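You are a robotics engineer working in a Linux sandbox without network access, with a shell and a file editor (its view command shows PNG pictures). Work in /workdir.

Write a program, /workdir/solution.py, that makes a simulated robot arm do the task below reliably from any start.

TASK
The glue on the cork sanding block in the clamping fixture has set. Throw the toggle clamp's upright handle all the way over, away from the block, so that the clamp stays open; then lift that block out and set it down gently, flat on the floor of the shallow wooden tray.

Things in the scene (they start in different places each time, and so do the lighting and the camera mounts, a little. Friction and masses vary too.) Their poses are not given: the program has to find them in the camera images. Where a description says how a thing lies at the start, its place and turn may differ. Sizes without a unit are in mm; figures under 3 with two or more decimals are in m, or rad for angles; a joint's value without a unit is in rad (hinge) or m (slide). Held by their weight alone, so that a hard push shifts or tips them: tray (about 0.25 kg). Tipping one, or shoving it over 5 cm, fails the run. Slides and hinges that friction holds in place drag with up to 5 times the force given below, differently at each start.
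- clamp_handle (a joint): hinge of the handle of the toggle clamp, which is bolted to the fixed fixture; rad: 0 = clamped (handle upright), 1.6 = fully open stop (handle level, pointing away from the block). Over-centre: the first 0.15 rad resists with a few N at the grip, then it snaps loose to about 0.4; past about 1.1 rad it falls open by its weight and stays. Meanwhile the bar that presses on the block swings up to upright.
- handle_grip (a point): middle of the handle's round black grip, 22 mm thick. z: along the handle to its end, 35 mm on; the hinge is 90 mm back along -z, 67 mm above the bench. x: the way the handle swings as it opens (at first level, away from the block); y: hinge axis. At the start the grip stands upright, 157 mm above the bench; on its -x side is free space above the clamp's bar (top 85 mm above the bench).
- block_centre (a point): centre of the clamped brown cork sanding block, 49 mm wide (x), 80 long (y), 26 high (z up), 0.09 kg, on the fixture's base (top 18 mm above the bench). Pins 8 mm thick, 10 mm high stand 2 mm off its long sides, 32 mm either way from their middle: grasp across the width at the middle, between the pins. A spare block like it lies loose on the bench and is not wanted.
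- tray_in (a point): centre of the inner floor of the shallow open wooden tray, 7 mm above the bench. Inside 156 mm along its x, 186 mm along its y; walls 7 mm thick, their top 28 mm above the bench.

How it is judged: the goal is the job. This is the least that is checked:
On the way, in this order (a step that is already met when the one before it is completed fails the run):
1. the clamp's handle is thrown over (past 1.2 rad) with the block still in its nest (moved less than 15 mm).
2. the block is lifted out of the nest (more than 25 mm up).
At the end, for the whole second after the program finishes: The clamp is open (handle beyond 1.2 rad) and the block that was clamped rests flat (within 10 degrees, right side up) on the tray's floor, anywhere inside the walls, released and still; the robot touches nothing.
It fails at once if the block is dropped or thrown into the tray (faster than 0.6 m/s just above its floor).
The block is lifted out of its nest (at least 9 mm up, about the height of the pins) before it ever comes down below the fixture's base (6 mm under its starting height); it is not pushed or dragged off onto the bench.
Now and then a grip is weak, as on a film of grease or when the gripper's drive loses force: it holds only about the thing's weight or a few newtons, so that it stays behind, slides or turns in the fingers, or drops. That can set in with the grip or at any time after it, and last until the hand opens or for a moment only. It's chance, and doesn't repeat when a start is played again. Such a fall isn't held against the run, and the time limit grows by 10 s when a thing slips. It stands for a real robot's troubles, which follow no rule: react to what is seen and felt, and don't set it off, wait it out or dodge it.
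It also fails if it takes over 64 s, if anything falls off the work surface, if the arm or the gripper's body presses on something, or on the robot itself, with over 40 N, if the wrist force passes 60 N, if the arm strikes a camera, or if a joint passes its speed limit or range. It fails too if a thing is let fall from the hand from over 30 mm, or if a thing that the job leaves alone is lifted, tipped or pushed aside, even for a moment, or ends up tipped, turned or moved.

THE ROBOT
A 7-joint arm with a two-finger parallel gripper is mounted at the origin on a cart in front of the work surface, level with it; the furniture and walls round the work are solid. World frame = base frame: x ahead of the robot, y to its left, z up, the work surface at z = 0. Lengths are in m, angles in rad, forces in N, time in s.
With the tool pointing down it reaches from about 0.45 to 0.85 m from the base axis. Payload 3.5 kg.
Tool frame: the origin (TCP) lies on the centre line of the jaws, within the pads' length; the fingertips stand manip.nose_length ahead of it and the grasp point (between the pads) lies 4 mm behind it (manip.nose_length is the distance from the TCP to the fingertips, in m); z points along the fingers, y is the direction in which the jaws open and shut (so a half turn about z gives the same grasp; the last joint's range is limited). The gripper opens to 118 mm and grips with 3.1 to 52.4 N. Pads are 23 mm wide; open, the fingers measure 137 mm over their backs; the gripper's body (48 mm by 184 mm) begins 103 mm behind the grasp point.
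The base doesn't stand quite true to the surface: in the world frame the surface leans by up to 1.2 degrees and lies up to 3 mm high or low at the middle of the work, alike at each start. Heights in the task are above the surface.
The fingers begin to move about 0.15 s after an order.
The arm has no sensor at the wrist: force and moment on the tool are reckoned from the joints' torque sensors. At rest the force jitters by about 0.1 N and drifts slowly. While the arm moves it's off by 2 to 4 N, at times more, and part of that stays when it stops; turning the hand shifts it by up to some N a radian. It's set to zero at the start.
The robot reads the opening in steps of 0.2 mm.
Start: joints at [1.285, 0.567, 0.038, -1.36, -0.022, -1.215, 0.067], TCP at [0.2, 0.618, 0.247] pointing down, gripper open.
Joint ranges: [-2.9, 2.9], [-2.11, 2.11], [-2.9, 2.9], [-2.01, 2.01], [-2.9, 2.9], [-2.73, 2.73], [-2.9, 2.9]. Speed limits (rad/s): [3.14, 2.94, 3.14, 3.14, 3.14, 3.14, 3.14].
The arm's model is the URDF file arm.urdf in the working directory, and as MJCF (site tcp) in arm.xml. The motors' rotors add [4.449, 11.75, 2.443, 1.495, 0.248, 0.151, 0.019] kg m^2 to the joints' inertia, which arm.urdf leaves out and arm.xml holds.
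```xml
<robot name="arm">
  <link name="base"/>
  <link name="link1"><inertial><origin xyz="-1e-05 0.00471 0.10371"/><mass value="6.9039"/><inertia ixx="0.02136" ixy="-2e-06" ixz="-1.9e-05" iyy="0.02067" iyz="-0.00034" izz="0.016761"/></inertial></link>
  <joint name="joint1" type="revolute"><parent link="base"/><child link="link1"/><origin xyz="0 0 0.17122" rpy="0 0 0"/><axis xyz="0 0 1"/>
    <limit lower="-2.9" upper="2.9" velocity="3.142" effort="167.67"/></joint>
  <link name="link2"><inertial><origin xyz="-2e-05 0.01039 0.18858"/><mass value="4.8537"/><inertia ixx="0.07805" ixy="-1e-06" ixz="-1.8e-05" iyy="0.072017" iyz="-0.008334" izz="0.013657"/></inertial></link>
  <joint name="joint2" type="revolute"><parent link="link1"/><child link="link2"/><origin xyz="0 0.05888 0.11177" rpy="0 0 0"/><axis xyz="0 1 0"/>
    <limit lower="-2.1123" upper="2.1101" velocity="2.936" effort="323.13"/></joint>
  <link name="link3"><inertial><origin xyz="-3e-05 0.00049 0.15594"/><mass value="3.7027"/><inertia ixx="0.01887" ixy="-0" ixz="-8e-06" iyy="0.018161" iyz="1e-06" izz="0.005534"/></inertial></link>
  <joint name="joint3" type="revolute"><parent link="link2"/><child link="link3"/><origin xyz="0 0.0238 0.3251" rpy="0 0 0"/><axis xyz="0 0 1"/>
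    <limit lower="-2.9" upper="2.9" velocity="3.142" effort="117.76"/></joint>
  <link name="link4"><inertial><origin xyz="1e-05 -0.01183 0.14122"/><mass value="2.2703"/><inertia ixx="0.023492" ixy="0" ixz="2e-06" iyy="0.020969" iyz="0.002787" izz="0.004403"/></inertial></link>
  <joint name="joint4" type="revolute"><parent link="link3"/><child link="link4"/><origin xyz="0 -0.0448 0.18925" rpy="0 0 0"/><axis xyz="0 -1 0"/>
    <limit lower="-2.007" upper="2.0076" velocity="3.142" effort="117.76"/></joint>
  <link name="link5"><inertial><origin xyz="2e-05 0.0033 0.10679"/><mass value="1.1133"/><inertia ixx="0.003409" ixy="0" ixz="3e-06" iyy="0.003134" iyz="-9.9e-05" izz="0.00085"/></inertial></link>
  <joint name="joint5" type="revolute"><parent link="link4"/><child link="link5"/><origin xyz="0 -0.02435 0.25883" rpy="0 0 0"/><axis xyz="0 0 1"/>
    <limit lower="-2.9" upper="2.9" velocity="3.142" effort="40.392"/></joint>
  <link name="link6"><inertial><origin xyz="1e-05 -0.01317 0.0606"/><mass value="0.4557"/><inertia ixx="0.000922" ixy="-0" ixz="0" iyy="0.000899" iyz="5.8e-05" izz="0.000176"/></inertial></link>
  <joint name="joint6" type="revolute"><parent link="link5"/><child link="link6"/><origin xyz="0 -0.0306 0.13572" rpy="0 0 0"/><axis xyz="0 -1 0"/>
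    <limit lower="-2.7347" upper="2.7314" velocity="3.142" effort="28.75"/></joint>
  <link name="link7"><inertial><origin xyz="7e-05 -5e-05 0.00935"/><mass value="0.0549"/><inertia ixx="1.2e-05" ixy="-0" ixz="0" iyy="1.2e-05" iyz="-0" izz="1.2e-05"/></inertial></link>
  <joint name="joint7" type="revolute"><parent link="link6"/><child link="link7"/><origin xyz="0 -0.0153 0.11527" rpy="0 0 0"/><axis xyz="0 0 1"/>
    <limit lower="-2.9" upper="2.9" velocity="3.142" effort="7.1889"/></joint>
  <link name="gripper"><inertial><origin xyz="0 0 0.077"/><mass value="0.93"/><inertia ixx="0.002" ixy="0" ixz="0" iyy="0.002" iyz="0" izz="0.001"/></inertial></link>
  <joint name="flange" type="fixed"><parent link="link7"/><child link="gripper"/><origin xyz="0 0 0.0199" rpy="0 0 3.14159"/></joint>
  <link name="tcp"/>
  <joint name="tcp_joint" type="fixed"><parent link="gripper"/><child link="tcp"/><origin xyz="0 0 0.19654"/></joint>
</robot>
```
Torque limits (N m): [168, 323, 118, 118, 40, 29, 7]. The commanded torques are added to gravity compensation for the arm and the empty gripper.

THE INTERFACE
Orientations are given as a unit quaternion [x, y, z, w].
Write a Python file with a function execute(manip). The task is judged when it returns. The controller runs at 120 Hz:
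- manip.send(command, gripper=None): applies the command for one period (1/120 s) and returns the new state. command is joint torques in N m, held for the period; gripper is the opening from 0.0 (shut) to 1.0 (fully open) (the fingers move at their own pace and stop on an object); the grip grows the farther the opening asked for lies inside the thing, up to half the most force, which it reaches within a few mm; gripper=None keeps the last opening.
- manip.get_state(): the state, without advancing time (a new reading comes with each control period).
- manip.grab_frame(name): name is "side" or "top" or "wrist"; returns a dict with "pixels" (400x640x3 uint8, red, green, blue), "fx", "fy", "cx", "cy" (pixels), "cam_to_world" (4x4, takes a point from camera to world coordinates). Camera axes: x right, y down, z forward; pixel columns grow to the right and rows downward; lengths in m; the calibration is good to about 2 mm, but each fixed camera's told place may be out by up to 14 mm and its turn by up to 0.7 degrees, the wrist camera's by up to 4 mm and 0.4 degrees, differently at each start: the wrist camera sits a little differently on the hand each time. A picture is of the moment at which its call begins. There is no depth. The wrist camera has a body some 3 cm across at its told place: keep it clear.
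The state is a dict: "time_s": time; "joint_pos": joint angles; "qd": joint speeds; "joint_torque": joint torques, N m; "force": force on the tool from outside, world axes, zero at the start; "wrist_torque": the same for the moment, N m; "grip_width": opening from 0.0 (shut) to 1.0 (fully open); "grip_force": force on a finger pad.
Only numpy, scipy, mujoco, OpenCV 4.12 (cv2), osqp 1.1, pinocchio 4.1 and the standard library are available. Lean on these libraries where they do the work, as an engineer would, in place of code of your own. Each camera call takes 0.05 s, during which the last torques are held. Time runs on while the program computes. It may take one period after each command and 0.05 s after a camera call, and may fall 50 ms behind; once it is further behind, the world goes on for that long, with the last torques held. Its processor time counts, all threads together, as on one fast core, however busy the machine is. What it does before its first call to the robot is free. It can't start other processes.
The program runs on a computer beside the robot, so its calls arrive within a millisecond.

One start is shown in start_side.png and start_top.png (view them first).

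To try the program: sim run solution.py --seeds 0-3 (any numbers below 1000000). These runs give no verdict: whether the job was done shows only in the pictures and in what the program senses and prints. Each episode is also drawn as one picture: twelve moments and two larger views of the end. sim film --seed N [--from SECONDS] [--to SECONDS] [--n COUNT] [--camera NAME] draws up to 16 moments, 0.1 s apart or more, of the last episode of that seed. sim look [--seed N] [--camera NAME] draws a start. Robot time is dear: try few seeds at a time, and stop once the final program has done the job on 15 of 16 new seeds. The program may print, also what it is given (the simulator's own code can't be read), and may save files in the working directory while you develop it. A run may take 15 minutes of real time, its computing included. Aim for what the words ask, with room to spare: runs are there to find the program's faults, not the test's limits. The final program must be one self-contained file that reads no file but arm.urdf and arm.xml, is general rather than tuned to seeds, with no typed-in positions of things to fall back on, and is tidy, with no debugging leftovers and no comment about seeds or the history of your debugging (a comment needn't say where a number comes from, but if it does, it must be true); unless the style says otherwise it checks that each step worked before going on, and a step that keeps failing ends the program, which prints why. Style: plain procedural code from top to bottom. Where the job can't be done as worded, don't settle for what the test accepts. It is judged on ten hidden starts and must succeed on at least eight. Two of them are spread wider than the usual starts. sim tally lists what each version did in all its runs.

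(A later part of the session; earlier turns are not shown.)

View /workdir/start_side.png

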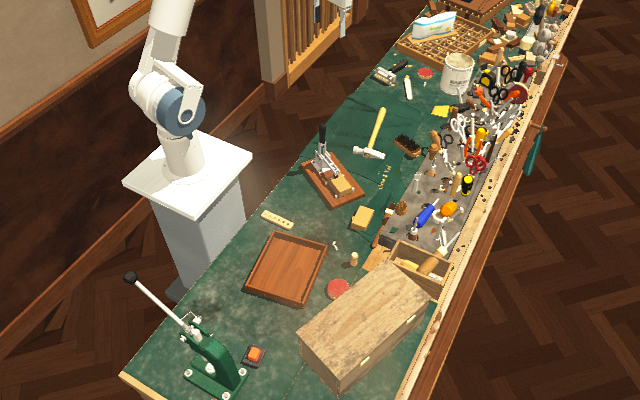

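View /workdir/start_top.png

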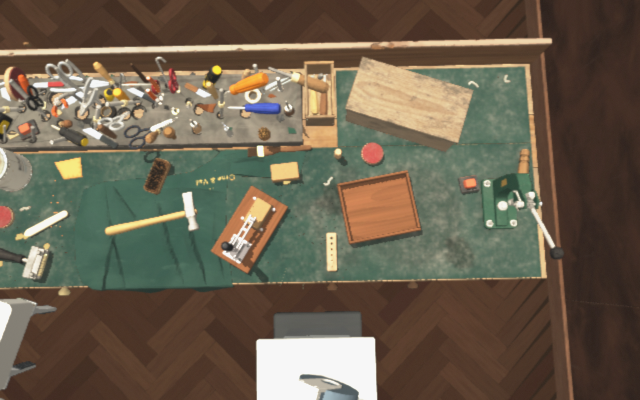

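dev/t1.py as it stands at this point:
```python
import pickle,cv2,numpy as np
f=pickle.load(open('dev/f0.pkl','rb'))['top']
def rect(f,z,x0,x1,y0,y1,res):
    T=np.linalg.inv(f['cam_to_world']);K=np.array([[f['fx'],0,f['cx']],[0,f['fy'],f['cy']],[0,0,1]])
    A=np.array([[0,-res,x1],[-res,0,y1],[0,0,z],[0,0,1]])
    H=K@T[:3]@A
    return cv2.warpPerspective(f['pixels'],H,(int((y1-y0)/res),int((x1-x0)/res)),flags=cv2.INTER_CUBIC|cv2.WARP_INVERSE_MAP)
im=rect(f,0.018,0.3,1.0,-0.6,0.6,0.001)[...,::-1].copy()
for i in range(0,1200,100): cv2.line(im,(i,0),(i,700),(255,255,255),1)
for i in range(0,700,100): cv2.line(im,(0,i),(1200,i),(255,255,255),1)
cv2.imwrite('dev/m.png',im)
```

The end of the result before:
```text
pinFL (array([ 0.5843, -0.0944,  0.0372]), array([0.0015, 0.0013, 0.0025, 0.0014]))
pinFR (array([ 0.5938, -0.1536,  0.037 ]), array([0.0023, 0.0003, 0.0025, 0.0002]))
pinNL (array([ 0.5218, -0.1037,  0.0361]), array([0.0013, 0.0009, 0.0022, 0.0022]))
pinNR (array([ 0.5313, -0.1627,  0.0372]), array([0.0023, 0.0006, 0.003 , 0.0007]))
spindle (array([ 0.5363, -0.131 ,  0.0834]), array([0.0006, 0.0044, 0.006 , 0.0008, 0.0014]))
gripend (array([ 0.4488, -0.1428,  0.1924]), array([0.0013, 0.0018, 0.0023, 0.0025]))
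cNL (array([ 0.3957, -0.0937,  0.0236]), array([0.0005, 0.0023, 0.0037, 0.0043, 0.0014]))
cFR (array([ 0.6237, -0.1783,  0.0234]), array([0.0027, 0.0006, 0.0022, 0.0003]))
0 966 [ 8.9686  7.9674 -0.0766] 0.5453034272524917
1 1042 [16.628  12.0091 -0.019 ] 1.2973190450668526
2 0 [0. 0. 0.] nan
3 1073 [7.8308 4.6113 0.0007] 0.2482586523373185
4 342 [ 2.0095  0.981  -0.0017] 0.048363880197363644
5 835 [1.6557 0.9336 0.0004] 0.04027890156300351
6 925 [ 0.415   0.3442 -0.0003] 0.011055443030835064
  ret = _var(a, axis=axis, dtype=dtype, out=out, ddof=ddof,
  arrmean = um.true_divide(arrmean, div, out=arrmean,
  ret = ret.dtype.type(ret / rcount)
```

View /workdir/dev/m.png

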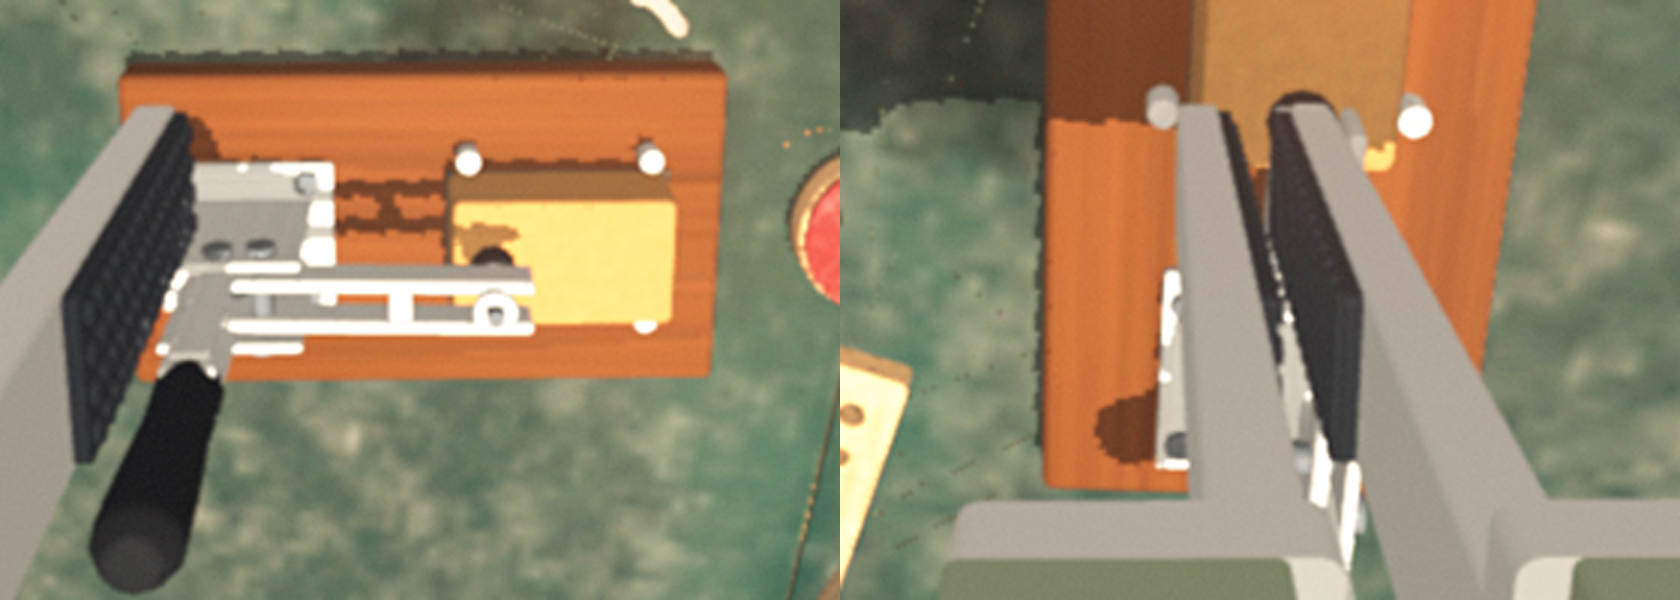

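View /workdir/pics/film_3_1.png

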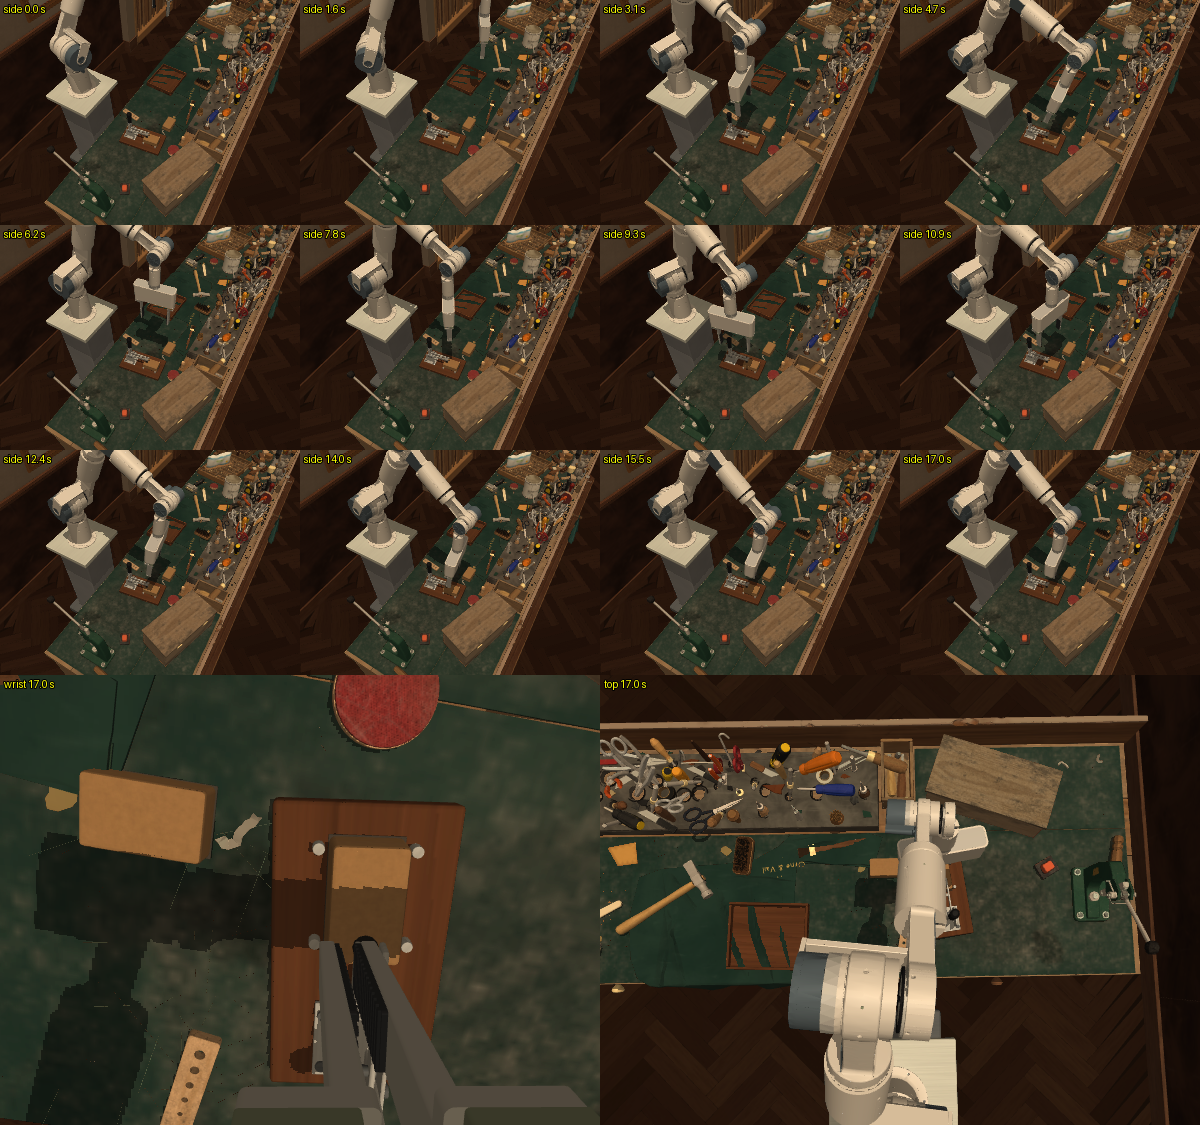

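```bash
cd /workdir; cat > dev/t5.py <<'E'
import pickle,cv2,numpy as np
o,L=pickle.load(open('dev/f1.pkl','rb'))
def cls(rgb):
    h,s,v=cv2.split(cv2.cvtColor(rgb,cv2.COLOR_RGB2HSV_FULL)); h=h*(360/256)
    out=np.zeros_like(rgb)
    out[(h>9)&(h<29)&(s>95)&(v>45)]=(0,0,255)
    out[(h>=29)&(h<58)&(s>95)&(v>70)]=(0,255,255)
    out[(v<45)&(s<70)]=(255,100,0)
    return out
im=[cls(cv2.imread(f'dev/top_{s}.png')[110:320,130:500,::-1].copy()) for s in range(1,13)]
a=np.vstack([np.hstack(im[i*4:i*4+4]) for i in range(3)])
b=np.vstack([np.hstack([cls(o[i]['pixels']) for i in r]) for r in ((0,2),(4,5))])
cv2.imwrite('dev/m.png',np.vstack([a,np.pad(b,((0,0),(0,200),(0,0)))]))
def hs(im,u,v): 
    c=im[v-1:v+2,u-1:u+2].reshape(-1,3).mean(0).astype(np.uint8); x=cv2.cvtColor(c[None,None],cv2.COLOR_RGB2HSV_FULL)[0,0]; return c,round(x[0]*360./256),x[1],x[2]
p=o[5]['pixels']
for n,u,v in(('wood',440,200),('woodsh',320,200),('cork',390,165),('corksh',380,205),('corkside',390,146),('sideL',240,130),('shadow',150,200)): print(n,hs(p,u,v))
print(hs(o[0]['pixels'],350,230),hs(o[2]['pixels'],374,300),hs(o[2]['pixels'],376,727-400))
E
python3 dev/t5.py
```

View /workdir/dev/m.png

```text
wood (array([205, 116,  65], dtype=uint8), 22, np.uint8(174), np.uint8(205))
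woodsh (array([125,  71,  42], dtype=uint8), 21, np.uint8(169), np.uint8(125))
cork (array([254, 231, 133], dtype=uint8), 49, np.uint8(121), np.uint8(254))
corksh (array([201, 139,  78], dtype=uint8), 30, np.uint8(156), np.uint8(201))
corkside (array([198, 135,  77], dtype=uint8), 28, np.uint8(156), np.uint8(198))
sideL (array([185, 125,  71], dtype=uint8), 28, np.uint8(157), np.uint8(185))
shadow (array([50, 60, 51], dtype=uint8), 127, np.uint8(43), np.uint8(60))
(array([226, 131,  71], dtype=uint8), 24, np.uint8(175), np.uint8(226)) (array([41, 39, 38], dtype=uint8), 20, np.uint8(19), np.uint8(41)) (array([56, 54, 53], dtype=uint8), 20, np.uint8(14), np.uint8(56))
```

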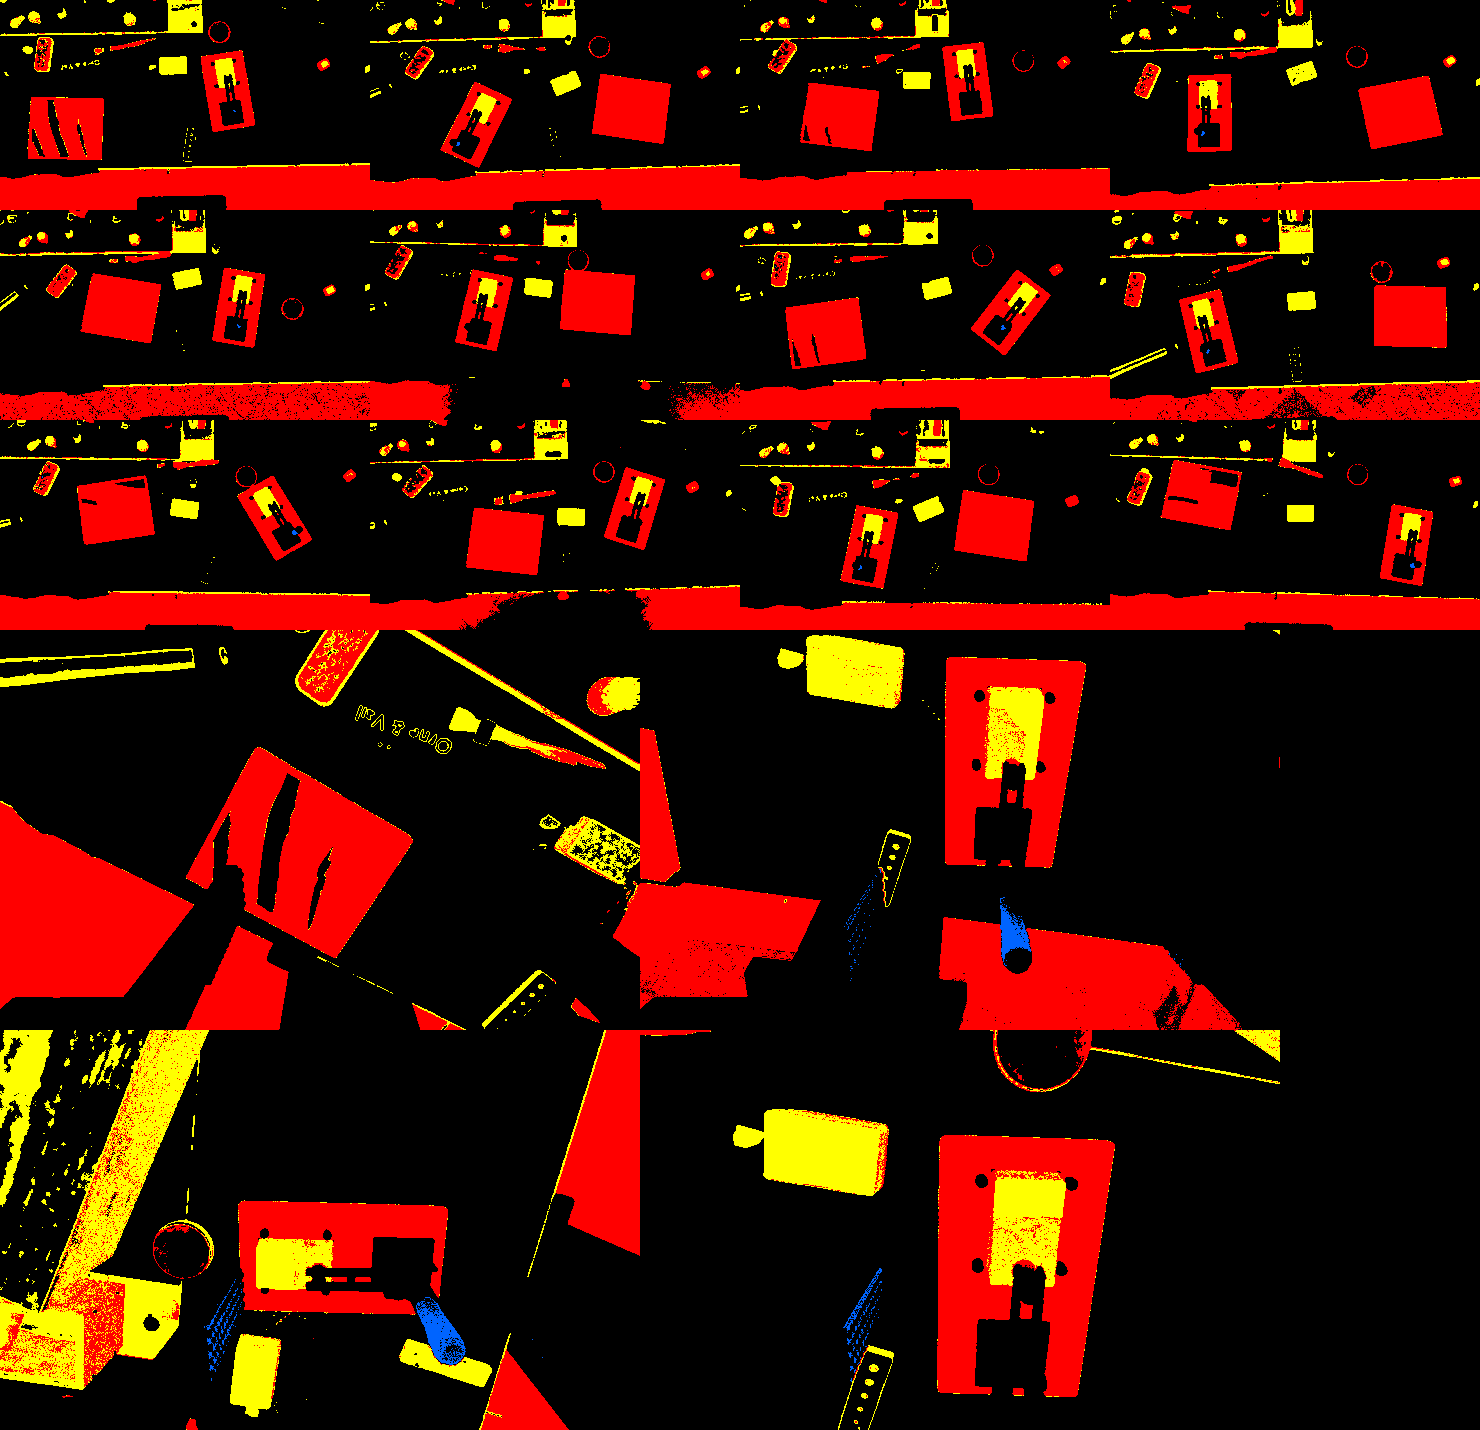

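```bash
cd /workdir; cat > solution.py <<'E'
"""Open the toggle clamp, lift the cork block out of its nest and set it down in the tray.

The top camera finds the fixture and the tray roughly.  The wrist camera then measures them by
fitting box outlines to colour masks, which also corrects the camera's own mounting.  The handle
is pushed over with the fingertips, and the block is lowered into the tray until it is felt to land.

A hand pose is [x, y, z, yaw, tilt] of the TCP: yaw is the heading of the tool's x axis (the
camera's side), and tilt leans the wrist that way.  A box pose is [x, y, z, yaw, pitch, roll] of the
box's centre, with the box's length along its own x axis.  The fixture's x axis points from the
clamp to the block.
"""
import itertools

import cv2
import mujoco
import numpy as np
from scipy.interpolate import CubicSpline
from scipy.optimize import least_squares
from scipy.spatial.transform import Rotation

# Things: sizes, and places in the frame of the fixture's base (m).
BLOCK = np.array([0.080, 0.049, 0.026])
TRAY = np.array([0.200, 0.170, 0.028])
TRAY_WALL = 0.007
TRAY_FLOOR = 0.007
BASE = np.array([0.215, 0.119, 0.018])
NEST = np.array([0.049, 0.0, 0.022])
HINGE = np.array([-0.061, 0.0, 0.058])
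GRIP_RADIUS = 0.011

# Arm and hand.
DT = 1 / 120
BANDWIDTH = 30.0
DRY_FRICTION = np.array([8.0, 14.0, 6.0, 7.0, 1.8, 1.5, 0.37])
VISCOUS_FRICTION = np.array([7.0, 11.0, 4.0, 4.0, 0.9, 0.9, 0.3])
TRAVEL_SPEED = np.array([1.3, 1.2, 1.2, 1.3, 1.8, 1.8, 2.2])
TORQUE_LIMIT = np.array([168, 323, 118, 118, 40, 29, 7])
MAX_OPENING = 0.118
PAD_HALF_WIDTH = 0.0115
FINGER_THICKNESS = 0.010

# The way the job is done.
SAFE_HEIGHT = 0.25      # TCP height that clears the upright handle
PUSH_RADIUS = 0.100     # from the hinge to where the fingertips push
TIP_GAP = 0.006         # fingertips above the underside of the grasped block
FINGER_GAP = 0.011      # between each pad and the block while the hand is open round it
LIFT = 0.050
BUMP_FORCE = 25.0
HANDLE_FORCE = 40.0
LANDING_FORCE = 7.0
ATTEMPTS = 4
LAST_RETRY_TIME = 56.0

MODEL = mujoco.MjModel.from_xml_path("arm.xml")
MODEL.opt.gravity[:] = 0    # the robot adds gravity compensation itself
DATA = mujoco.MjData(MODEL)
REST = np.zeros(7)


class JobFailed(Exception):
    """A step cannot be done; the message says why."""


# ---------------------------------------------------------------- geometry

def wrap(angle, period=2 * np.pi):
    return (angle + period / 2) % period - period / 2


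def bearing(point):
    return np.arctan2(point[1], point[0])


def box_rotation(box):
    return Rotation.from_euler("ZYX", box[3:6]).as_matrix()


def to_world(box, points):
    return np.asarray(points) @ box_rotation(box).T + box[:3]


def to_box(box, points):
    return (np.asarray(points) - box[:3]) @ box_rotation(box)


def box_corners(size):
    return np.array(list(itertools.product((-0.5, 0.5), repeat=3))) * size


def tool_rotation(yaw, tilt):
    return Rotation.from_euler("ZY", [yaw, tilt]).as_matrix() * [1, -1, -1]


def raised(pose, height):
    return np.asarray(pose) + [0, 0, height, 0, 0]


def forward(q):
    DATA.qpos[:] = q
    mujoco.mj_kinematics(MODEL, DATA)
    return DATA.site_xpos[0].copy(), DATA.site_xmat[0].reshape(3, 3).copy()


def inverse(pose, seed=None):
    """Joint angles for a hand pose, elbow up and joint 3 at zero; None if it is out of reach."""
    rotation = tool_rotation(*pose[3:])
    azimuth = bearing(pose)
    q = np.array([azimuth, 0.5, 0, -1.6, 0, -1.1, wrap(azimuth - pose[3])]) if seed is None else seed.copy()
    jacobian = np.zeros((6, 7))
    for _ in range(40):
        at, turned = forward(q)
        error = np.r_[pose[:3] - at, cv2.Rodrigues(rotation @ turned.T)[0].ravel()]
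        if np.abs(error).max() < 2e-5:
            return q if np.all(np.abs(q) < MODEL.jnt_range[:, 1] - 0.04) else None
        mujoco.mj_comPos(MODEL, DATA)
        mujoco.mj_jacSite(MODEL, DATA, jacobian[:3], jacobian[3:], 0)
        jacobian[:, 2] = 0
        dq = jacobian.T @ np.linalg.solve(jacobian @ jacobian.T + 1e-5 * np.eye(6), error)
        q += dq * min(1.0, 0.4 / np.abs(dq).max())
    return None


def reachable(poses):
    return all(inverse(pose) is not None for pose in poses)


# ---------------------------------------------------------------- motion

def servo(robot, q, qd=REST, qdd=REST):
    """One period of computed-torque control with friction feed-forward."""
    state = robot["state"]
    DATA.qpos[:] = state["joint_pos"]
    DATA.qvel[:] = qd
    mujoco.mj_forward(MODEL, DATA)
    inertia = np.zeros((7, 7))
    mujoco.mj_fullM(MODEL, DATA, inertia)
    spring = inertia @ (BANDWIDTH ** 2 * (q - state["joint_pos"]))
    robot["integral"] = np.clip(robot["integral"] + 4 * DT * spring, -1.5 * DRY_FRICTION, 1.5 * DRY_FRICTION)
    torque = (spring + robot["integral"] + inertia @ (qdd + 1.7 * BANDWIDTH * (qd - state["qd"]))
              + DATA.qfrc_bias + DRY_FRICTION * np.tanh(qd / 0.01) + VISCOUS_FRICTION * qd)
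    robot["q"] = q
    robot["state"] = robot["manip"].send(np.clip(torque, -TORQUE_LIMIT, TORQUE_LIMIT), robot["opening"] / MAX_OPENING)


def hold(robot, seconds):
    for _ in range(round(seconds / DT)):
        servo(robot, robot["q"])


def relax(robot):
    """Leave the resting arm to gravity compensation and friction, so that it is safe to compute."""
    robot["integral"] = np.zeros(7)
    robot["state"] = robot["manip"].send(REST)


def follow(robot, joints, seconds, stop):
    """Track a spline through joint waypoints.  Brakes and returns False as soon as stop() is true."""
    path = CubicSpline(np.linspace(0, 1, len(joints)), joints)
    t = np.linspace(0, 1, round(seconds / DT) + 1)[1:, None]
    s = (10 * t ** 3 - 15 * t ** 4 + 6 * t ** 5).ravel()
    rate = 30 * t ** 2 * (1 - t) ** 2 / seconds
    gain = 60 * t * (1 - t) * (1 - 2 * t) / seconds ** 2
    for q, qd, qdd in zip(path(s), path(s, 1) * rate, path(s, 2) * rate ** 2 + path(s, 1) * gain):
        servo(robot, q, qd, qdd)
        if stop():
            steps = int(np.abs(qd).max() / (10 * DT)) + 1
            q = robot["state"]["joint_pos"]
            for share in np.linspace(1, 0, steps + 1)[1:]:
                q = q + share * qd * DT
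                servo(robot, q, share * qd)
            return False
    return True


def force_over(robot, limit):
    """A stop test: the force on the tool has changed by more than limit since now."""
    before = robot["state"]["force"].copy()
    return lambda: np.linalg.norm(robot["state"]["force"] - before) > limit


def hand_pose(robot):
    at, turned = forward(robot["q"])
    return np.r_[at, bearing(turned[:, 1]) + np.pi / 2, np.arctan2(-turned[2, 0], -turned[2, 2])]


def move_through(robot, poses, seconds, stop):
    joints = [robot["q"]]
    for pose in poses:
        joints.append(inverse(pose, joints[-1]))
        if joints[-1] is None:
            raise JobFailed(f"the hand cannot reach {np.round(pose, 3)}")
    return follow(robot, joints, seconds, stop)


def move_line(robot, pose, speed, stop=None):
    """Straight move at the given mean speed; False if it was stopped, by default by a bump."""
    start = hand_pose(robot)
    change = pose - start
    change[3] = (wrap(pose[3] - bearing(pose)) + bearing(pose)) - (wrap(start[3] - bearing(start)) + bearing(start))
    seconds = max(0.45, np.linalg.norm(change[:3]) / speed, np.abs(change[3:]).max())
    poses = start + np.linspace(0, 1, 9)[1:, None] * change
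    return move_through(robot, poses, seconds, stop or force_over(robot, BUMP_FORCE))


def move_freely(robot, pose, speed):
    if not move_line(robot, pose, speed):
        raise JobFailed("the hand bumped into something")


def rise(robot):
    """Straight up to the height at which the hand may travel."""
    pose = hand_pose(robot)
    if pose[2] < SAFE_HEIGHT - 0.01:
        move_line(robot, raised(pose, SAFE_HEIGHT - pose[2]), 0.2, force_over(robot, HANDLE_FORCE))


def travel(robot, pose):
    """Joint move, above everything on the bench, to a pose that is at least as high."""
    rise(robot)
    q = inverse(pose)
    if q is None:
        raise JobFailed(f"the hand cannot reach {np.round(pose, 3)}")
    seconds = max(0.6, 1.875 * np.max(np.abs(q - robot["q"]) / TRAVEL_SPEED))
    if not follow(robot, [robot["q"], q], seconds, force_over(robot, BUMP_FORCE)):
        raise JobFailed("the hand bumped into something on its way over the bench")


def finger_gap(robot):
    return robot["state"]["grip_width"] * MAX_OPENING


def set_fingers(robot, opening):
    """Order an opening and wait until the fingers have stopped."""
    robot["opening"] = opening
    hold(robot, 0.3)
    for _ in range(15):
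        before = finger_gap(robot)
        hold(robot, 0.1)
        if abs(finger_gap(robot) - before) < 0.0005:
            break


# ---------------------------------------------------------------- vision

def take_picture(robot, camera):
    relax(robot)
    frame = robot["manip"].grab_frame(camera)
    smooth = cv2.GaussianBlur(frame["pixels"], (3, 3), 0.7)
    hue, saturation, value = cv2.split(cv2.cvtColor(smooth.astype(np.float32) / 255, cv2.COLOR_RGB2HSV))
    return {"hue": hue, "saturation": saturation, "value": value, "pose": np.array(frame["cam_to_world"]),
            "lens": np.array([[frame["fx"], 0, frame["cx"]], [0, frame["fy"], frame["cy"]], [0, 0, 1]]),
            "mount": robot["mount"] if camera == "wrist" else np.zeros(6)}


def look_at(robot, target, yaw, tilt):
    """Wrist picture with the fingers pointing at target, or as near to that as the arm can reach."""
    axis = tool_rotation(yaw, tilt)[:, 2]
    pose = np.r_[target[:3] + axis * (SAFE_HEIGHT - target[2]) / axis[2], yaw, tilt]
    for _ in range(20):
        if reachable([pose]):
            break
        pose[:2] *= 1.03 if np.hypot(*pose[:2]) < 0.6 else 0.97
    robot["opening"] = MAX_OPENING
    travel(robot, pose)
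    hold(robot, 0.15)
    return take_picture(robot, "wrist")


def warm_mask(view):
    """Wood and cork."""
    return (view["hue"] > 10) & (view["hue"] < 50) & (view["saturation"] > 0.3) & (view["value"] > 0.15)


def cork_mask(view, wood_hue):
    """Cork is yellower than the wood, and pales where it is overexposed."""
    bright = view["value"] > 0.97
    return ((view["hue"] > wood_hue + np.where(bright, 8, 4)) & (view["hue"] < 64)
            & (view["saturation"] > np.where(bright, 0.2, 0.33)) & (view["value"] > 0.2))


def black_mask(view):
    greenish = (view["hue"] > 70) & (view["hue"] < 200) & (view["saturation"] > 0.1)
    return (view["value"] < 0.36) & (view["saturation"] < 0.28) & ~greenish


def camera_pose(view):
    """Camera to world, with the view's mounting correction (shift, rotation vector) applied."""
    correction = np.eye(4)
    correction[:3, 3] = view["mount"][:3]
    correction[:3, :3] = cv2.Rodrigues(view["mount"][3:])[0]
    return view["pose"] @ correction


def project(view, points):
    pose = camera_pose(view)
    rays = (points - pose[:3, 3]) @ pose[:3, :3] @ view["lens"].T
    return rays[..., :2] / rays[..., 2:]


def sample(view, image, points):
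    """Values of an image where a 2-D array of world points is seen; 0 outside the picture."""
    return cv2.remap(image.astype(np.float32), project(view, points).astype(np.float32), None, cv2.INTER_LINEAR)


def grid(half_x, half_y, step):
    nx, ny = round(half_x / step), round(half_y / step)
    return np.stack(np.meshgrid(np.arange(-nx, nx + 1) * step, np.arange(-ny, ny + 1) * step, 0.0), -1)[:, :, 0]


def erase_box(view, mask, box, size):
    outline = cv2.convexHull(np.round(project(view, to_world(box, box_corners(size)))).astype(np.int32))
    return cv2.fillConvexPoly(mask.astype(np.uint8), outline, 0) > 0


def wood_hue(view, box, size):
    hues = sample(view, view["hue"] * warm_mask(view), to_world(box, grid(size[0] / 2, size[1] / 2, 0.004)))
    return np.median(hues[hues > 10])


def patch(points, size, x=0.0):
    """Weights that average over a rectangle."""
    inside = (np.abs(points[..., 0] - x) < size[0] / 2) & (np.abs(points[..., 1]) < size[1] / 2)
    return inside / inside.sum()


def outlined(points, size):
    """Weights that give 1 for a filled rectangle with nothing round it."""
    inside = patch(points, size)
    rim = (patch(points, size + 0.024) > 0) & (inside == 0)
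    return inside - rim / rim.sum()


def tray_pattern(points):
    return [outlined(points, TRAY), -patch(points, TRAY)]


def fixture_pattern(points):
    bare_metal = patch(points, (0.05, 0.04), HINGE[0])
    return [0.9 * outlined(points, BASE) - 0.3 * bare_metal, 0.3 * patch(points, BLOCK, NEST[0])]


def block_pattern(points):
    return [outlined(points, BLOCK)]


def search(view, masks, pattern, size, centre, reach, step=0.004):
    """Slide and turn a pattern over the masks, seen from above at the height of the box's top.

    Returns the best box pose within reach (x, y) of centre, and its score (about 1 at best).
    """
    radius = round((np.hypot(*size[:2]) / 2 + 0.02) / step) * step
    places = grid(*reach, step) + centre[:3]
    plane = grid(*(places[-1, -1, :2] - centre[:2] + radius), step) + centre[:3] + [0, 0, size[2] / 2]
    plan = cv2.merge([sample(view, mask, plane) for mask in masks])
    cells = grid(radius, radius, step)
    best_score, best_box = -np.inf, None
    for yaw in np.radians(np.arange(-180, 180, 6)):
        template = cv2.merge(pattern(cells @ Rotation.from_euler("z", yaw).as_matrix())).astype(np.float32)
        _, score, _, (column, row) = cv2.minMaxLoc(cv2.matchTemplate(plan, template, cv2.TM_CCORR))
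        if score > best_score:
            best_score, best_box = score, np.r_[places[row, column], yaw, 0, 0]
    return best_box, best_score


def edge_distance(mask):
    """Signed distance in pixels to the outer edges of a mask's blobs."""
    mask = cv2.morphologyEx(mask.astype(np.uint8), cv2.MORPH_OPEN, np.ones((3, 3), np.uint8))
    cv2.drawContours(mask, cv2.findContours(mask, cv2.RETR_EXTERNAL, cv2.CHAIN_APPROX_SIMPLE)[0], -1, 1, -1)
    outside, inside = (cv2.distanceTransform(m, cv2.DIST_L2, 5) for m in (1 - mask, mask))
    return cv2.GaussianBlur(outside - inside + mask - 0.5, (5, 5), 1.0)


def outline_points(view, box, size):
    """Points, in the box's frame, on the edges that make its outline in this view."""
    corners = box_corners(size)
    ring = corners[cv2.convexHull(project(view, to_world(box, corners)).astype(np.float32), returnPoints=False).ravel()]
    return np.vstack([np.linspace(a, b, int(np.linalg.norm(b - a) / size[0] * 24) + 2)[1:-1]
                      for a, b in zip(ring, np.roll(ring, 1, axis=0))])


def fit_box(views, masks, size, guess, height_spread, lean_spread, fit_mount=False):
    """Fit a box's outline to the masks of one or more views.

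    The spreads say how far height and lean may be expected to differ from the guess.  Returns the
    box pose, the camera's mounting correction and the share of the outline that lies on an edge.
    """
    distances = [edge_distance(mask) for mask in masks]
    start = np.r_[guess, views[0]["mount"]]
    spread = np.r_[0.02, 0.02, height_spread, 0.2, lean_spread, lean_spread, [0.0023] * 3, [0.004] * 3]
    x = np.zeros(12 if fit_mount else 6)

    def unpack(x):
        return np.split(start + np.pad(x, (0, 12 - len(x))) * spread, 2)

    def misses(x, outlines):
        box, mount = unpack(x)
        found = []
        for view, distance, points in zip(views, distances, outlines):
            pixels = project({**view, "mount": mount}, to_world(box, points))
            found.append(map_coordinates(distance, pixels.T[::-1], order=1, cval=20.0))
        return np.concatenate(found)

    for tolerance in (6.0, 2.5, 1.0, 1.0):
        outlines = [outline_points(view, unpack(x)[0], size) for view in views]
        weights = 0.4 / (1 + (misses(x, outlines) / (2 * tolerance)) ** 2)
        x = least_squares(lambda x: np.r_[weights * misses(x, outlines), x], x, method="lm", max_nfev=6 * len(x)).x
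    return *unpack(x), np.mean(np.abs(misses(x, outlines)) < 2)


# ---------------------------------------------------------------- finding things

def find_roughly(robot):
    """Tray, fixture and spare block in the top camera's picture."""
    view = take_picture(robot, "top")
    warm = warm_mask(view)
    middle, reach = np.array([0.58, 0.0, 0.012]), (0.28, 0.55)
    tray, score = search(view, [warm, cork_mask(view, 30)], tray_pattern, TRAY, middle, reach)
    if score < 0.5:
        raise JobFailed("the top camera shows no tray")
    cork = cork_mask(view, wood_hue(view, tray, TRAY))
    fixture, score = search(view, [erase_box(view, warm, tray, TRAY), cork], fixture_pattern, BASE, middle, reach)
    if score < 0.5:
        raise JobFailed("the top camera shows no fixture")
    spare, score = search(view, [erase_box(view, cork, fixture, BASE)], block_pattern, BLOCK, middle, reach)
    return tray, fixture, [spare] if score > 0.55 else []


def measure_tray(robot, rough):
    for turn in (0.0, 0.9, -0.9):
        view = look_at(robot, rough, bearing(rough) + turn, 0.0)
        warm = warm_mask(view)
        guess, _ = search(view, [warm, cork_mask(view, 30)], tray_pattern, TRAY, np.r_[rough[:2], TRAY[2] / 2], (0.05, 0.05))
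        tray, _, agreement = fit_box([view], [warm], TRAY, guess, 0.003, 0.005)
        if agreement > 0.45:
            return tray
    raise JobFailed("the wrist camera cannot make out the tray")


def measure_fixture(robot, rough):
    """Fit the base in views from three sides.  Sets the camera's mounting and the hue of wood."""
    for turn in (1.3, 0.9):
        views = [look_at(robot, rough, bearing(rough) + side * turn, 0.2) for side in (1, 0, -1)]
        front = views[1]
        robot["wood_hue"] = wood_hue(front, rough, BASE)
        guess, _ = search(front, [warm_mask(front), cork_mask(front, robot["wood_hue"])], fixture_pattern, BASE,
                          np.r_[rough[:2], BASE[2] / 2], (0.05, 0.05))
        fixture, mount, agreement = fit_box(views, [warm_mask(view) for view in views], BASE, guess, 0.004, 0.005, True)
        if agreement > 0.5:
            robot["mount"] = mount
            return fixture
    raise JobFailed("the wrist camera cannot make out the fixture")


def measure_handle(robot, fixture):
    """The handle's angle, from a view across its swing."""
    side = np.sign(wrap(bearing(fixture) - fixture[3]) or 1.0)
    for turn in (side * 1.3, -side * 1.3):
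        view = look_at(robot, to_world(fixture, HINGE + [-0.03, 0, 0]), fixture[3] + turn, 0.35)
        angles = np.linspace(-0.1, 1.7, 37)
        along = np.c_[-np.sin(angles), 0 * angles, np.cos(angles)]
        axis = HINGE + along[:, None] * np.linspace(0.065, 0.12, 12)[:, None]
        across = np.array([[0, -0.006, 0], [0, 0, 0], [0, 0.006, 0]])
        points = (axis[:, :, None] + across).reshape(len(angles), -1, 3)
        black = sample(view, black_mask(view), to_world(fixture, points)).mean(axis=1)
        if black.max() > 0.6:
            return np.median(angles[black > black.max() - 0.05])
    raise JobFailed("the wrist camera cannot make out the handle")


def measure_block(robot, scene, near, reach, turns):
    """The block's pose, looked for within reach of a place; None if it is not seen lying there."""
    views = [look_at(robot, near, bearing(near) + turn, 0.15) for turn in turns]
    masks = [cork_mask(view, robot["wood_hue"]) for view in views]
    for spare in scene["spares"]:
        masks = [erase_box(view, mask, spare, BLOCK + [0.004, 0.004, 0]) for view, mask in zip(views, masks)]
    guess, score = search(views[-1], masks[-1:], block_pattern, BLOCK, near, (reach, reach), 0.003)
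    if score < 0.4:
        return None
    spreads = (0.002, 0.01) if len(views) == 1 else (0.015, 0.2)
    block, _, agreement = fit_box(views, masks, BLOCK, guess, *spreads)
    return block if agreement > 0.5 else None


# ---------------------------------------------------------------- the clamp

def push_pose(fixture, angle, tilt, nose):
    """Hand pose at which the fingertips touch the back of the grip when the handle is at angle."""
    along = np.array([-np.sin(angle), 0, np.cos(angle)])
    back = np.array([np.cos(angle), 0, np.sin(angle)])
    tip = nose * np.sin(angle + tilt) + PAD_HALF_WIDTH * abs(np.cos(angle + tilt))
    return np.r_[to_world(fixture, HINGE + PUSH_RADIUS * along + (GRIP_RADIUS + tip) * back), fixture[3], tilt]


def push_handle(robot, fixture, start, end):
    """Come down behind the grip with the fingers nearly shut and push it along its arc."""
    for tilt in np.arange(0.25, 0.9, 0.05):
        arc = [push_pose(fixture, angle, tilt, robot["manip"].nose_length) for angle in np.linspace(start, end, 12)]
        above = raised(arc[0], SAFE_HEIGHT - arc[0][2])
        if reachable([arc[-1], arc[-4], arc[0], above]):
            break
    else:
        raise JobFailed("the handle's swing is out of reach")
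    robot["opening"] = 0.006
    travel(robot, above)
    if move_line(robot, arc[0], 0.1):
        move_through(robot, arc[1:], 1.0 + 1.2 * (end - start), force_over(robot, HANDLE_FORCE))
    rise(robot)


def open_clamp(robot, fixture):
    angle = 0.0
    for end in (1.42, 1.55, 1.55):
        push_handle(robot, fixture, angle - 0.18, end)
        angle = measure_handle(robot, fixture)
        print(f"handle at {angle:.2f} rad")
        if angle > 1.42:
            return
    raise JobFailed("the clamp does not stay open")


# ---------------------------------------------------------------- the block

def obstacles(scene):
    """(box pose, centre in its frame, size) of what the hand must miss when it grasps."""
    fixture, tray = scene["fixture"], scene["tray"]
    found = [(spare, np.zeros(3), BLOCK) for spare in scene["spares"]]
    found.append((fixture, np.zeros(3), BASE))
    found.append((fixture, HINGE + [0.005, 0, 0], np.array([0.08, 0.06, 0.06])))         # clamp's body
    found.append((fixture, HINGE + [0.03, 0, 0.05], np.array([0.06, 0.025, 0.10])))      # raised bar
    found.append((fixture, HINGE + [-0.065, 0, 0], np.array([0.13, 0.025, 0.025])))      # open handle
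    for sx, sy in itertools.product((-1, 1), repeat=2):
        found.append((fixture, NEST + [0.032 * sx, 0.0305 * sy, -0.008], np.array([0.008, 0.008, 0.010])))
    for axis, sign in itertools.product(np.eye(3)[:2], (-1, 1)):
        found.append((tray, sign * axis * (TRAY - TRAY_WALL) / 2, np.where(axis, TRAY_WALL, TRAY)))
    return found


def clearance(scene, pose, opening, nose):
    """Least sideways distance from the hand to an obstacle that stands as high as that part of it."""
    fingers = grid(PAD_HALF_WIDTH, FINGER_THICKNESS / 2, 0.004).reshape(-1, 3) + [0, (opening + FINGER_THICKNESS) / 2, nose]
    body = grid(0.024, 0.092, 0.012).reshape(-1, 3) + [0, 0, -0.107]
    camera = [[0.09, -0.023, -0.16]]
    hand = np.vstack([fingers, fingers * [1, -1, 1], body, camera]) @ tool_rotation(*pose[3:]).T + pose[:3]
    least = 1.0
    for box, centre, size in obstacles(scene):
        points = to_box(box, hand) - centre
        low = points[points[:, 2] < size[2] / 2 + 0.002]
        least = np.min((np.abs(low[:, :2]) - size[:2] / 2).max(axis=1), initial=least)
    return least


def plan_transfer(robot, scene, block):
    """Grasp pose, release pose and the block's width between the pads.

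    The grasp is across the width at the middle unless something is in the way.  The hand is
    tilted no more than it takes to reach both poses.
    """
    nose = robot["manip"].nose_length
    tray = scene["tray"]
    landing = to_world(tray, [0, 0, TRAY_FLOOR + (BLOCK[2] - TRAY[2]) / 2])
    plans = []
    for quarter, shift in ((0, 0), (0, 0.015), (0, -0.015), (1, 0)):
        width = BLOCK[1 - quarter]
        outward = bearing(block) + wrap(block[3] + quarter * np.pi / 2 - bearing(block), np.pi)
        for yaw in (outward, outward + np.pi):
            ahead = np.array([np.cos(yaw), np.sin(yaw), 0])
            pitch = np.arcsin(box_rotation(block)[:, 2] @ ahead)
            for tilt in np.arange(0, 0.6, 0.05):
                offset = [shift, 0, TIP_GAP - BLOCK[2] / 2 + nose * np.cos(tilt) + PAD_HALF_WIDTH * np.sin(tilt)]
                grasp = np.r_[to_world(np.r_[block[:3], yaw, pitch, 0], offset), yaw, tilt + pitch]
                release = np.r_[to_world(np.r_[landing, bearing(landing), 0, 0], offset), bearing(landing), tilt]
                if reachable([raised(grasp, -0.01), raised(release, -0.02), raised(grasp, SAFE_HEIGHT - grasp[2])]):
                    room = clearance(scene, grasp, width + 2 * FINGER_GAP, nose)
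                    if room > 0.004:
                        return grasp, release, width
                    plans.append((room, grasp, release, width))
                    break
    room, *plan = max(plans, key=lambda plan: plan[0], default=(-1.0,))
    if room < -0.002:
        raise JobFailed("the block lies where the hand cannot grasp it")
    return plan


def holding(robot, width):
    return abs(finger_gap(robot) - width) < 0.008


def grasp_block(robot, grasp, width):
    robot["opening"] = width + 2 * FINGER_GAP
    travel(robot, raised(grasp, SAFE_HEIGHT - grasp[2]))
    move_freely(robot, raised(grasp, LIFT), 0.18)
    move_line(robot, grasp, 0.05, force_over(robot, 12.0))
    if hand_pose(robot)[2] > grasp[2] + 0.008:
        return False
    set_fingers(robot, width - 0.015)
    return holding(robot, width)


def carry_block(robot, scene, release, width):
    """Lift the block and take it round the clamp to above the tray.  False if it is lost."""
    fixture = scene["fixture"]
    lifted = hand_pose(robot)
    lifted[2] = max(lifted[2] + 0.03, release[2] + BASE[2] - TRAY_FLOOR + LIFT)
    above_tray = raised(release, lifted[2] - release[2])
    legs = [(lifted, 0.06), (above_tray, 0.18)]
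    start, goal = to_box(fixture, [lifted[:3], above_tray[:3]])
    if start[1] * np.sign(goal[1]) < 0.08 and goal[0] - start[0] < -0.2 * abs(goal[1] - start[1]):
        aside = to_world(fixture, [max(start[0], NEST[0]) - 0.015, np.sign(goal[1]) * 0.09, start[2]])
        legs.insert(1, (np.r_[aside, lifted[3:]], 0.13))
    for pose, speed in legs:
        bumped = force_over(robot, BUMP_FORCE)
        if not move_line(robot, pose, speed, lambda: bumped() or not holding(robot, width)):
            if holding(robot, width):
                raise JobFailed("the block caught on something while it was carried")
            return False
    return True


def set_down(robot, release, width):
    """Lower the block until it is felt to land, and let go."""
    hold(robot, 0.1)
    if move_line(robot, raised(release, 0.025), 0.06, force_over(robot, 12.0)):
        before = robot["state"]["force"][2]
        if move_line(robot, raised(release, -0.012), 0.018, lambda: robot["state"]["force"][2] - before > LANDING_FORCE):
            print("no landing felt")
    set_fingers(robot, width + 2 * FINGER_GAP)


def lies_in_tray(tray, block):
    corners = to_box(tray, to_world(block, box_corners(BLOCK)))
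    inside = np.all(np.abs(corners[:, :2]) < TRAY[:2] / 2 - TRAY_WALL + 0.003)
    return inside and box_rotation(block)[2, 2] > np.cos(np.radians(10))


def move_block(robot, scene):
    block = measure_block(robot, scene, to_world(scene["fixture"], NEST), 0.015, [0.0])
    if block is None:
        raise JobFailed("the wrist camera shows no block in the nest")
    for _ in range(ATTEMPTS):
        grasp, release, width = plan_transfer(robot, scene, block)
        if grasp_block(robot, grasp, width) and carry_block(robot, scene, release, width):
            set_down(robot, release, width)
        else:
            print("the block is not in the hand")
            set_fingers(robot, width + 2 * FINGER_GAP)
        near = np.r_[hand_pose(robot)[:2], release[2]]
        block = measure_block(robot, scene, near, 0.11, [0.8, -0.8])
        if block is None:
            block = measure_block(robot, scene, near, 0.18, [-1.5, 1.5, 0.0])
        if block is None:
            raise JobFailed("the block is not to be seen lying right side up near where it left the hand")
        if lies_in_tray(scene["tray"], block):
            return
        if robot["state"]["time_s"] > LAST_RETRY_TIME:
            break
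    raise JobFailed("the block is still not in the tray, and there is no time for another try")


def execute(manip):
    cv2.setNumThreads(1)
    state = manip.get_state()
    robot = {"manip": manip, "state": state, "q": np.array(state["joint_pos"]), "integral": np.zeros(7),
             "opening": MAX_OPENING, "mount": np.zeros(6)}
    try:
        rough_tray, rough_fixture, spares = find_roughly(robot)
        fixture = measure_fixture(robot, rough_fixture)
        top_camera_error = np.r_[fixture[:3] - rough_fixture[:3], 0, 0, 0]
        tray = measure_tray(robot, rough_tray + top_camera_error)
        scene = {"fixture": fixture, "tray": tray, "spares": [spare + top_camera_error for spare in spares]}
        open_clamp(robot, fixture)
        move_block(robot, scene)
        print("done: the clamp is open and the block lies in the tray")
    except JobFailed as reason:
        print(f"stopped: {reason}")
    hold(robot, 0.1)
    relax(robot)
E
sed -i 's/^from scipy.optimize/from scipy.ndimage import map_coordinates\nfrom scipy.optimize/' solution.py
cat > dev/run.py <<'E'
import sys,pickle,time,numpy as np,importlib.util
spec=importlib.util.spec_from_file_location('S','/workdir/solution.py');S=importlib.util.module_from_spec(spec);spec.loader.exec_module(S)
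np.set_printoptions(precision=4,suppress=True,linewidth=170)
FR=[];LOG=[];CALLS=[];NOW=[0]
class M:
    def __init__(s,m): s.m=m;s.nose_length=m.nose_length
    def get_state(s): return s.m.get_state()
    def send(s,t,g=None):
        r=s.m.send(t,g);NOW[0]=r['time_s'];LOG.append(np.r_[r['time_s'],r['joint_pos'],r['force'],r['grip_width'],r['grip_force'],ROB[0]['q'] if ROB else r['joint_pos']]);return r
    def grab_frame(s,n):
        f=s.m.grab_frame(n);FR.append(f);return f
ROB=[]
def spy(name):
    f=getattr(S,name)
    def g(*a,**k):
        if name=='find_roughly': ROB.append(a[0])
        t=NOW[0];c=time.process_time();r=f(*a,**k);CALLS.append((name,len(FR),t,r))
        print(f'{t:.1f}-{NOW[0]:.1f}',name,str(r).replace('array','').replace('np.float64',''),f'cpu {time.process_time()-c:.2f}' if name in('search','fit_box','plan_transfer') else '');return r
    setattr(S,name,g)
for n in 'find_roughly search fit_box wood_hue push_handle plan_transfer grasp_block carry_block set_down'.split(): spy(n)
def execute(manip):
    try: S.execute(M(manip))
    finally:
        import glob
        n=len(glob.glob('/workdir/dev/rec_*.pkl'));print('rec',n)
        pickle.dump((FR,np.array(LOG),CALLS),open(f'/workdir/dev/rec_{n}.pkl','wb'))
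E
cat > dev/t6.py <<'E'
import sys;sys.path.insert(0,'.')
import solution as S,pickle,cv2,numpy as np,time
np.set_printoptions(precision=4,suppress=True,linewidth=170)
class M:
    def __init__(s,f): s.f=f
    def send(s,*a): return {}
    def grab_frame(s,n): return s.f
def view(f,mount=np.zeros(6)): return S.take_picture(dict(manip=M(f),mount=mount),'wrist')
if __name__=='__main__':
    f=pickle.load(open('dev/f0.pkl','rb'))['top']
    os=S.search
    def sp(*a):
        r=os(*a);print(round(r[1],2),r[0][:4],end=' ');return r
    S.search=sp
    for s in range(1,13):
        f['pixels']=cv2.imread(f'dev/top_{s}.png')[...,::-1].copy();t=time.time()
        S.find_roughly(dict(manip=M(f),mount=np.zeros(6)));print(round(time.time()-t,2))
    o,L=pickle.load(open('dev/f1.pkl','rb'))
    V=[view(x) for x in o[1:6]];t=time.time()
    b,m,a=S.fit_box(V,[S.warm_mask(v) for v in V],S.BASE,np.array([.51,-.136,.009,.15,0,0]),.004,.005,True);print(b,m,a,time.time()-t)
    V=[view(x,m) for x in o[1:6]];h=S.wood_hue(V[0],b,S.BASE);print(h)
    r=S.fit_box(V,[S.cork_mask(v,h) for v in V],S.BLOCK,np.r_[S.to_world(b,S.NEST),b[3:]],.015,.2);print(r,S.to_box(b,r[0][:3]))
E
python3 dev/t6.py
```

```text
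0.73 [0.404  0.324  0.012  1.5708] 0.81 [ 0.5    -0.12    0.012   0.1047] 0.88 [ 0.572   0.032   0.012  -1.5708] 0.47
0.89 [ 0.448  -0.212   0.012  -1.7802] 0.83 [ 0.416   0.216   0.012  -0.4189] 0.89 [ 0.524  -0.032   0.012  -1.1519] 0.45
0.9 [ 0.436   0.232   0.012  -1.6755] 0.87 [ 0.528  -0.12    0.012   0.1047] 0.85 [ 0.532   0.02    0.012  -1.6755] 0.5
0.86 [ 0.44   -0.288   0.012  -1.3614] 0.76 [0.448 0.236 0.012 0.   ] 0.91 [ 0.552  -0.02    0.012  -1.2566] 0.46
0.94 [ 0.484   0.176   0.012  -1.7802] 0.84 [ 0.484  -0.148   0.012  -0.2094] 0.93 [ 0.564  -0.008   0.012  -1.3614] 0.45
0.94 [ 0.496  -0.116   0.012  -1.6755] 0.84 [ 0.48    0.196   0.012  -0.2094] 0.9 [ 0.54    0.044   0.012  -1.7802] 0.45
0.81 [ 0.416   0.272   0.012  -1.4661] 0.78 [ 0.468 -0.236  0.012 -0.733] 0.91 [ 0.536  -0.032   0.012  -1.3614] 0.46
0.87 [ 0.456  -0.316   0.012   1.5708] 0.84 [0.424  0.24   0.012  0.2094] 0.89 [ 0.5    -0.02    0.012  -1.5708] 0.46
0.89 [ 0.508   0.192   0.012  -1.4661] 0.83 [ 0.48   -0.248   0.012   0.5236] 0.91 [ 0.508   0.      0.012  -1.7802] 0.46
0.94 [ 0.42    0.136   0.012  -1.6755] 0.86 [ 0.508  -0.224   0.012  -0.3142] 0.93 [ 0.484  -0.044   0.012   1.5708] 0.47
0.85 [ 0.456  -0.192   0.012  -1.7802] 0.85 [ 0.408   0.152   0.012  -0.2094] 0.89 [ 0.508  -0.012   0.012  -1.1519] 0.47
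0.79 [ 0.552   0.256   0.012  -1.7802] 0.83 [ 0.404  -0.308   0.012  -0.2094] 0.91 [ 0.496  -0.016   0.012   1.5708] 0.47
[ 0.5123 -0.1374  0.0135  0.1419 -0.0004 -0.0019] [ 0.0024 -0.0028  0.0004  0.0007  0.0005  0.0002] 0.9067357512953368 0.21929526329040527
22.810854
(array([ 0.5583, -0.1313,  0.0304,  0.1346,  0.0231, -0.1015]), array([ 0.0024, -0.0028,  0.0004,  0.0007,  0.0005,  0.0002]), np.float64(0.5963302752293578)) [ 0.0464 -0.0005  0.0169]
```

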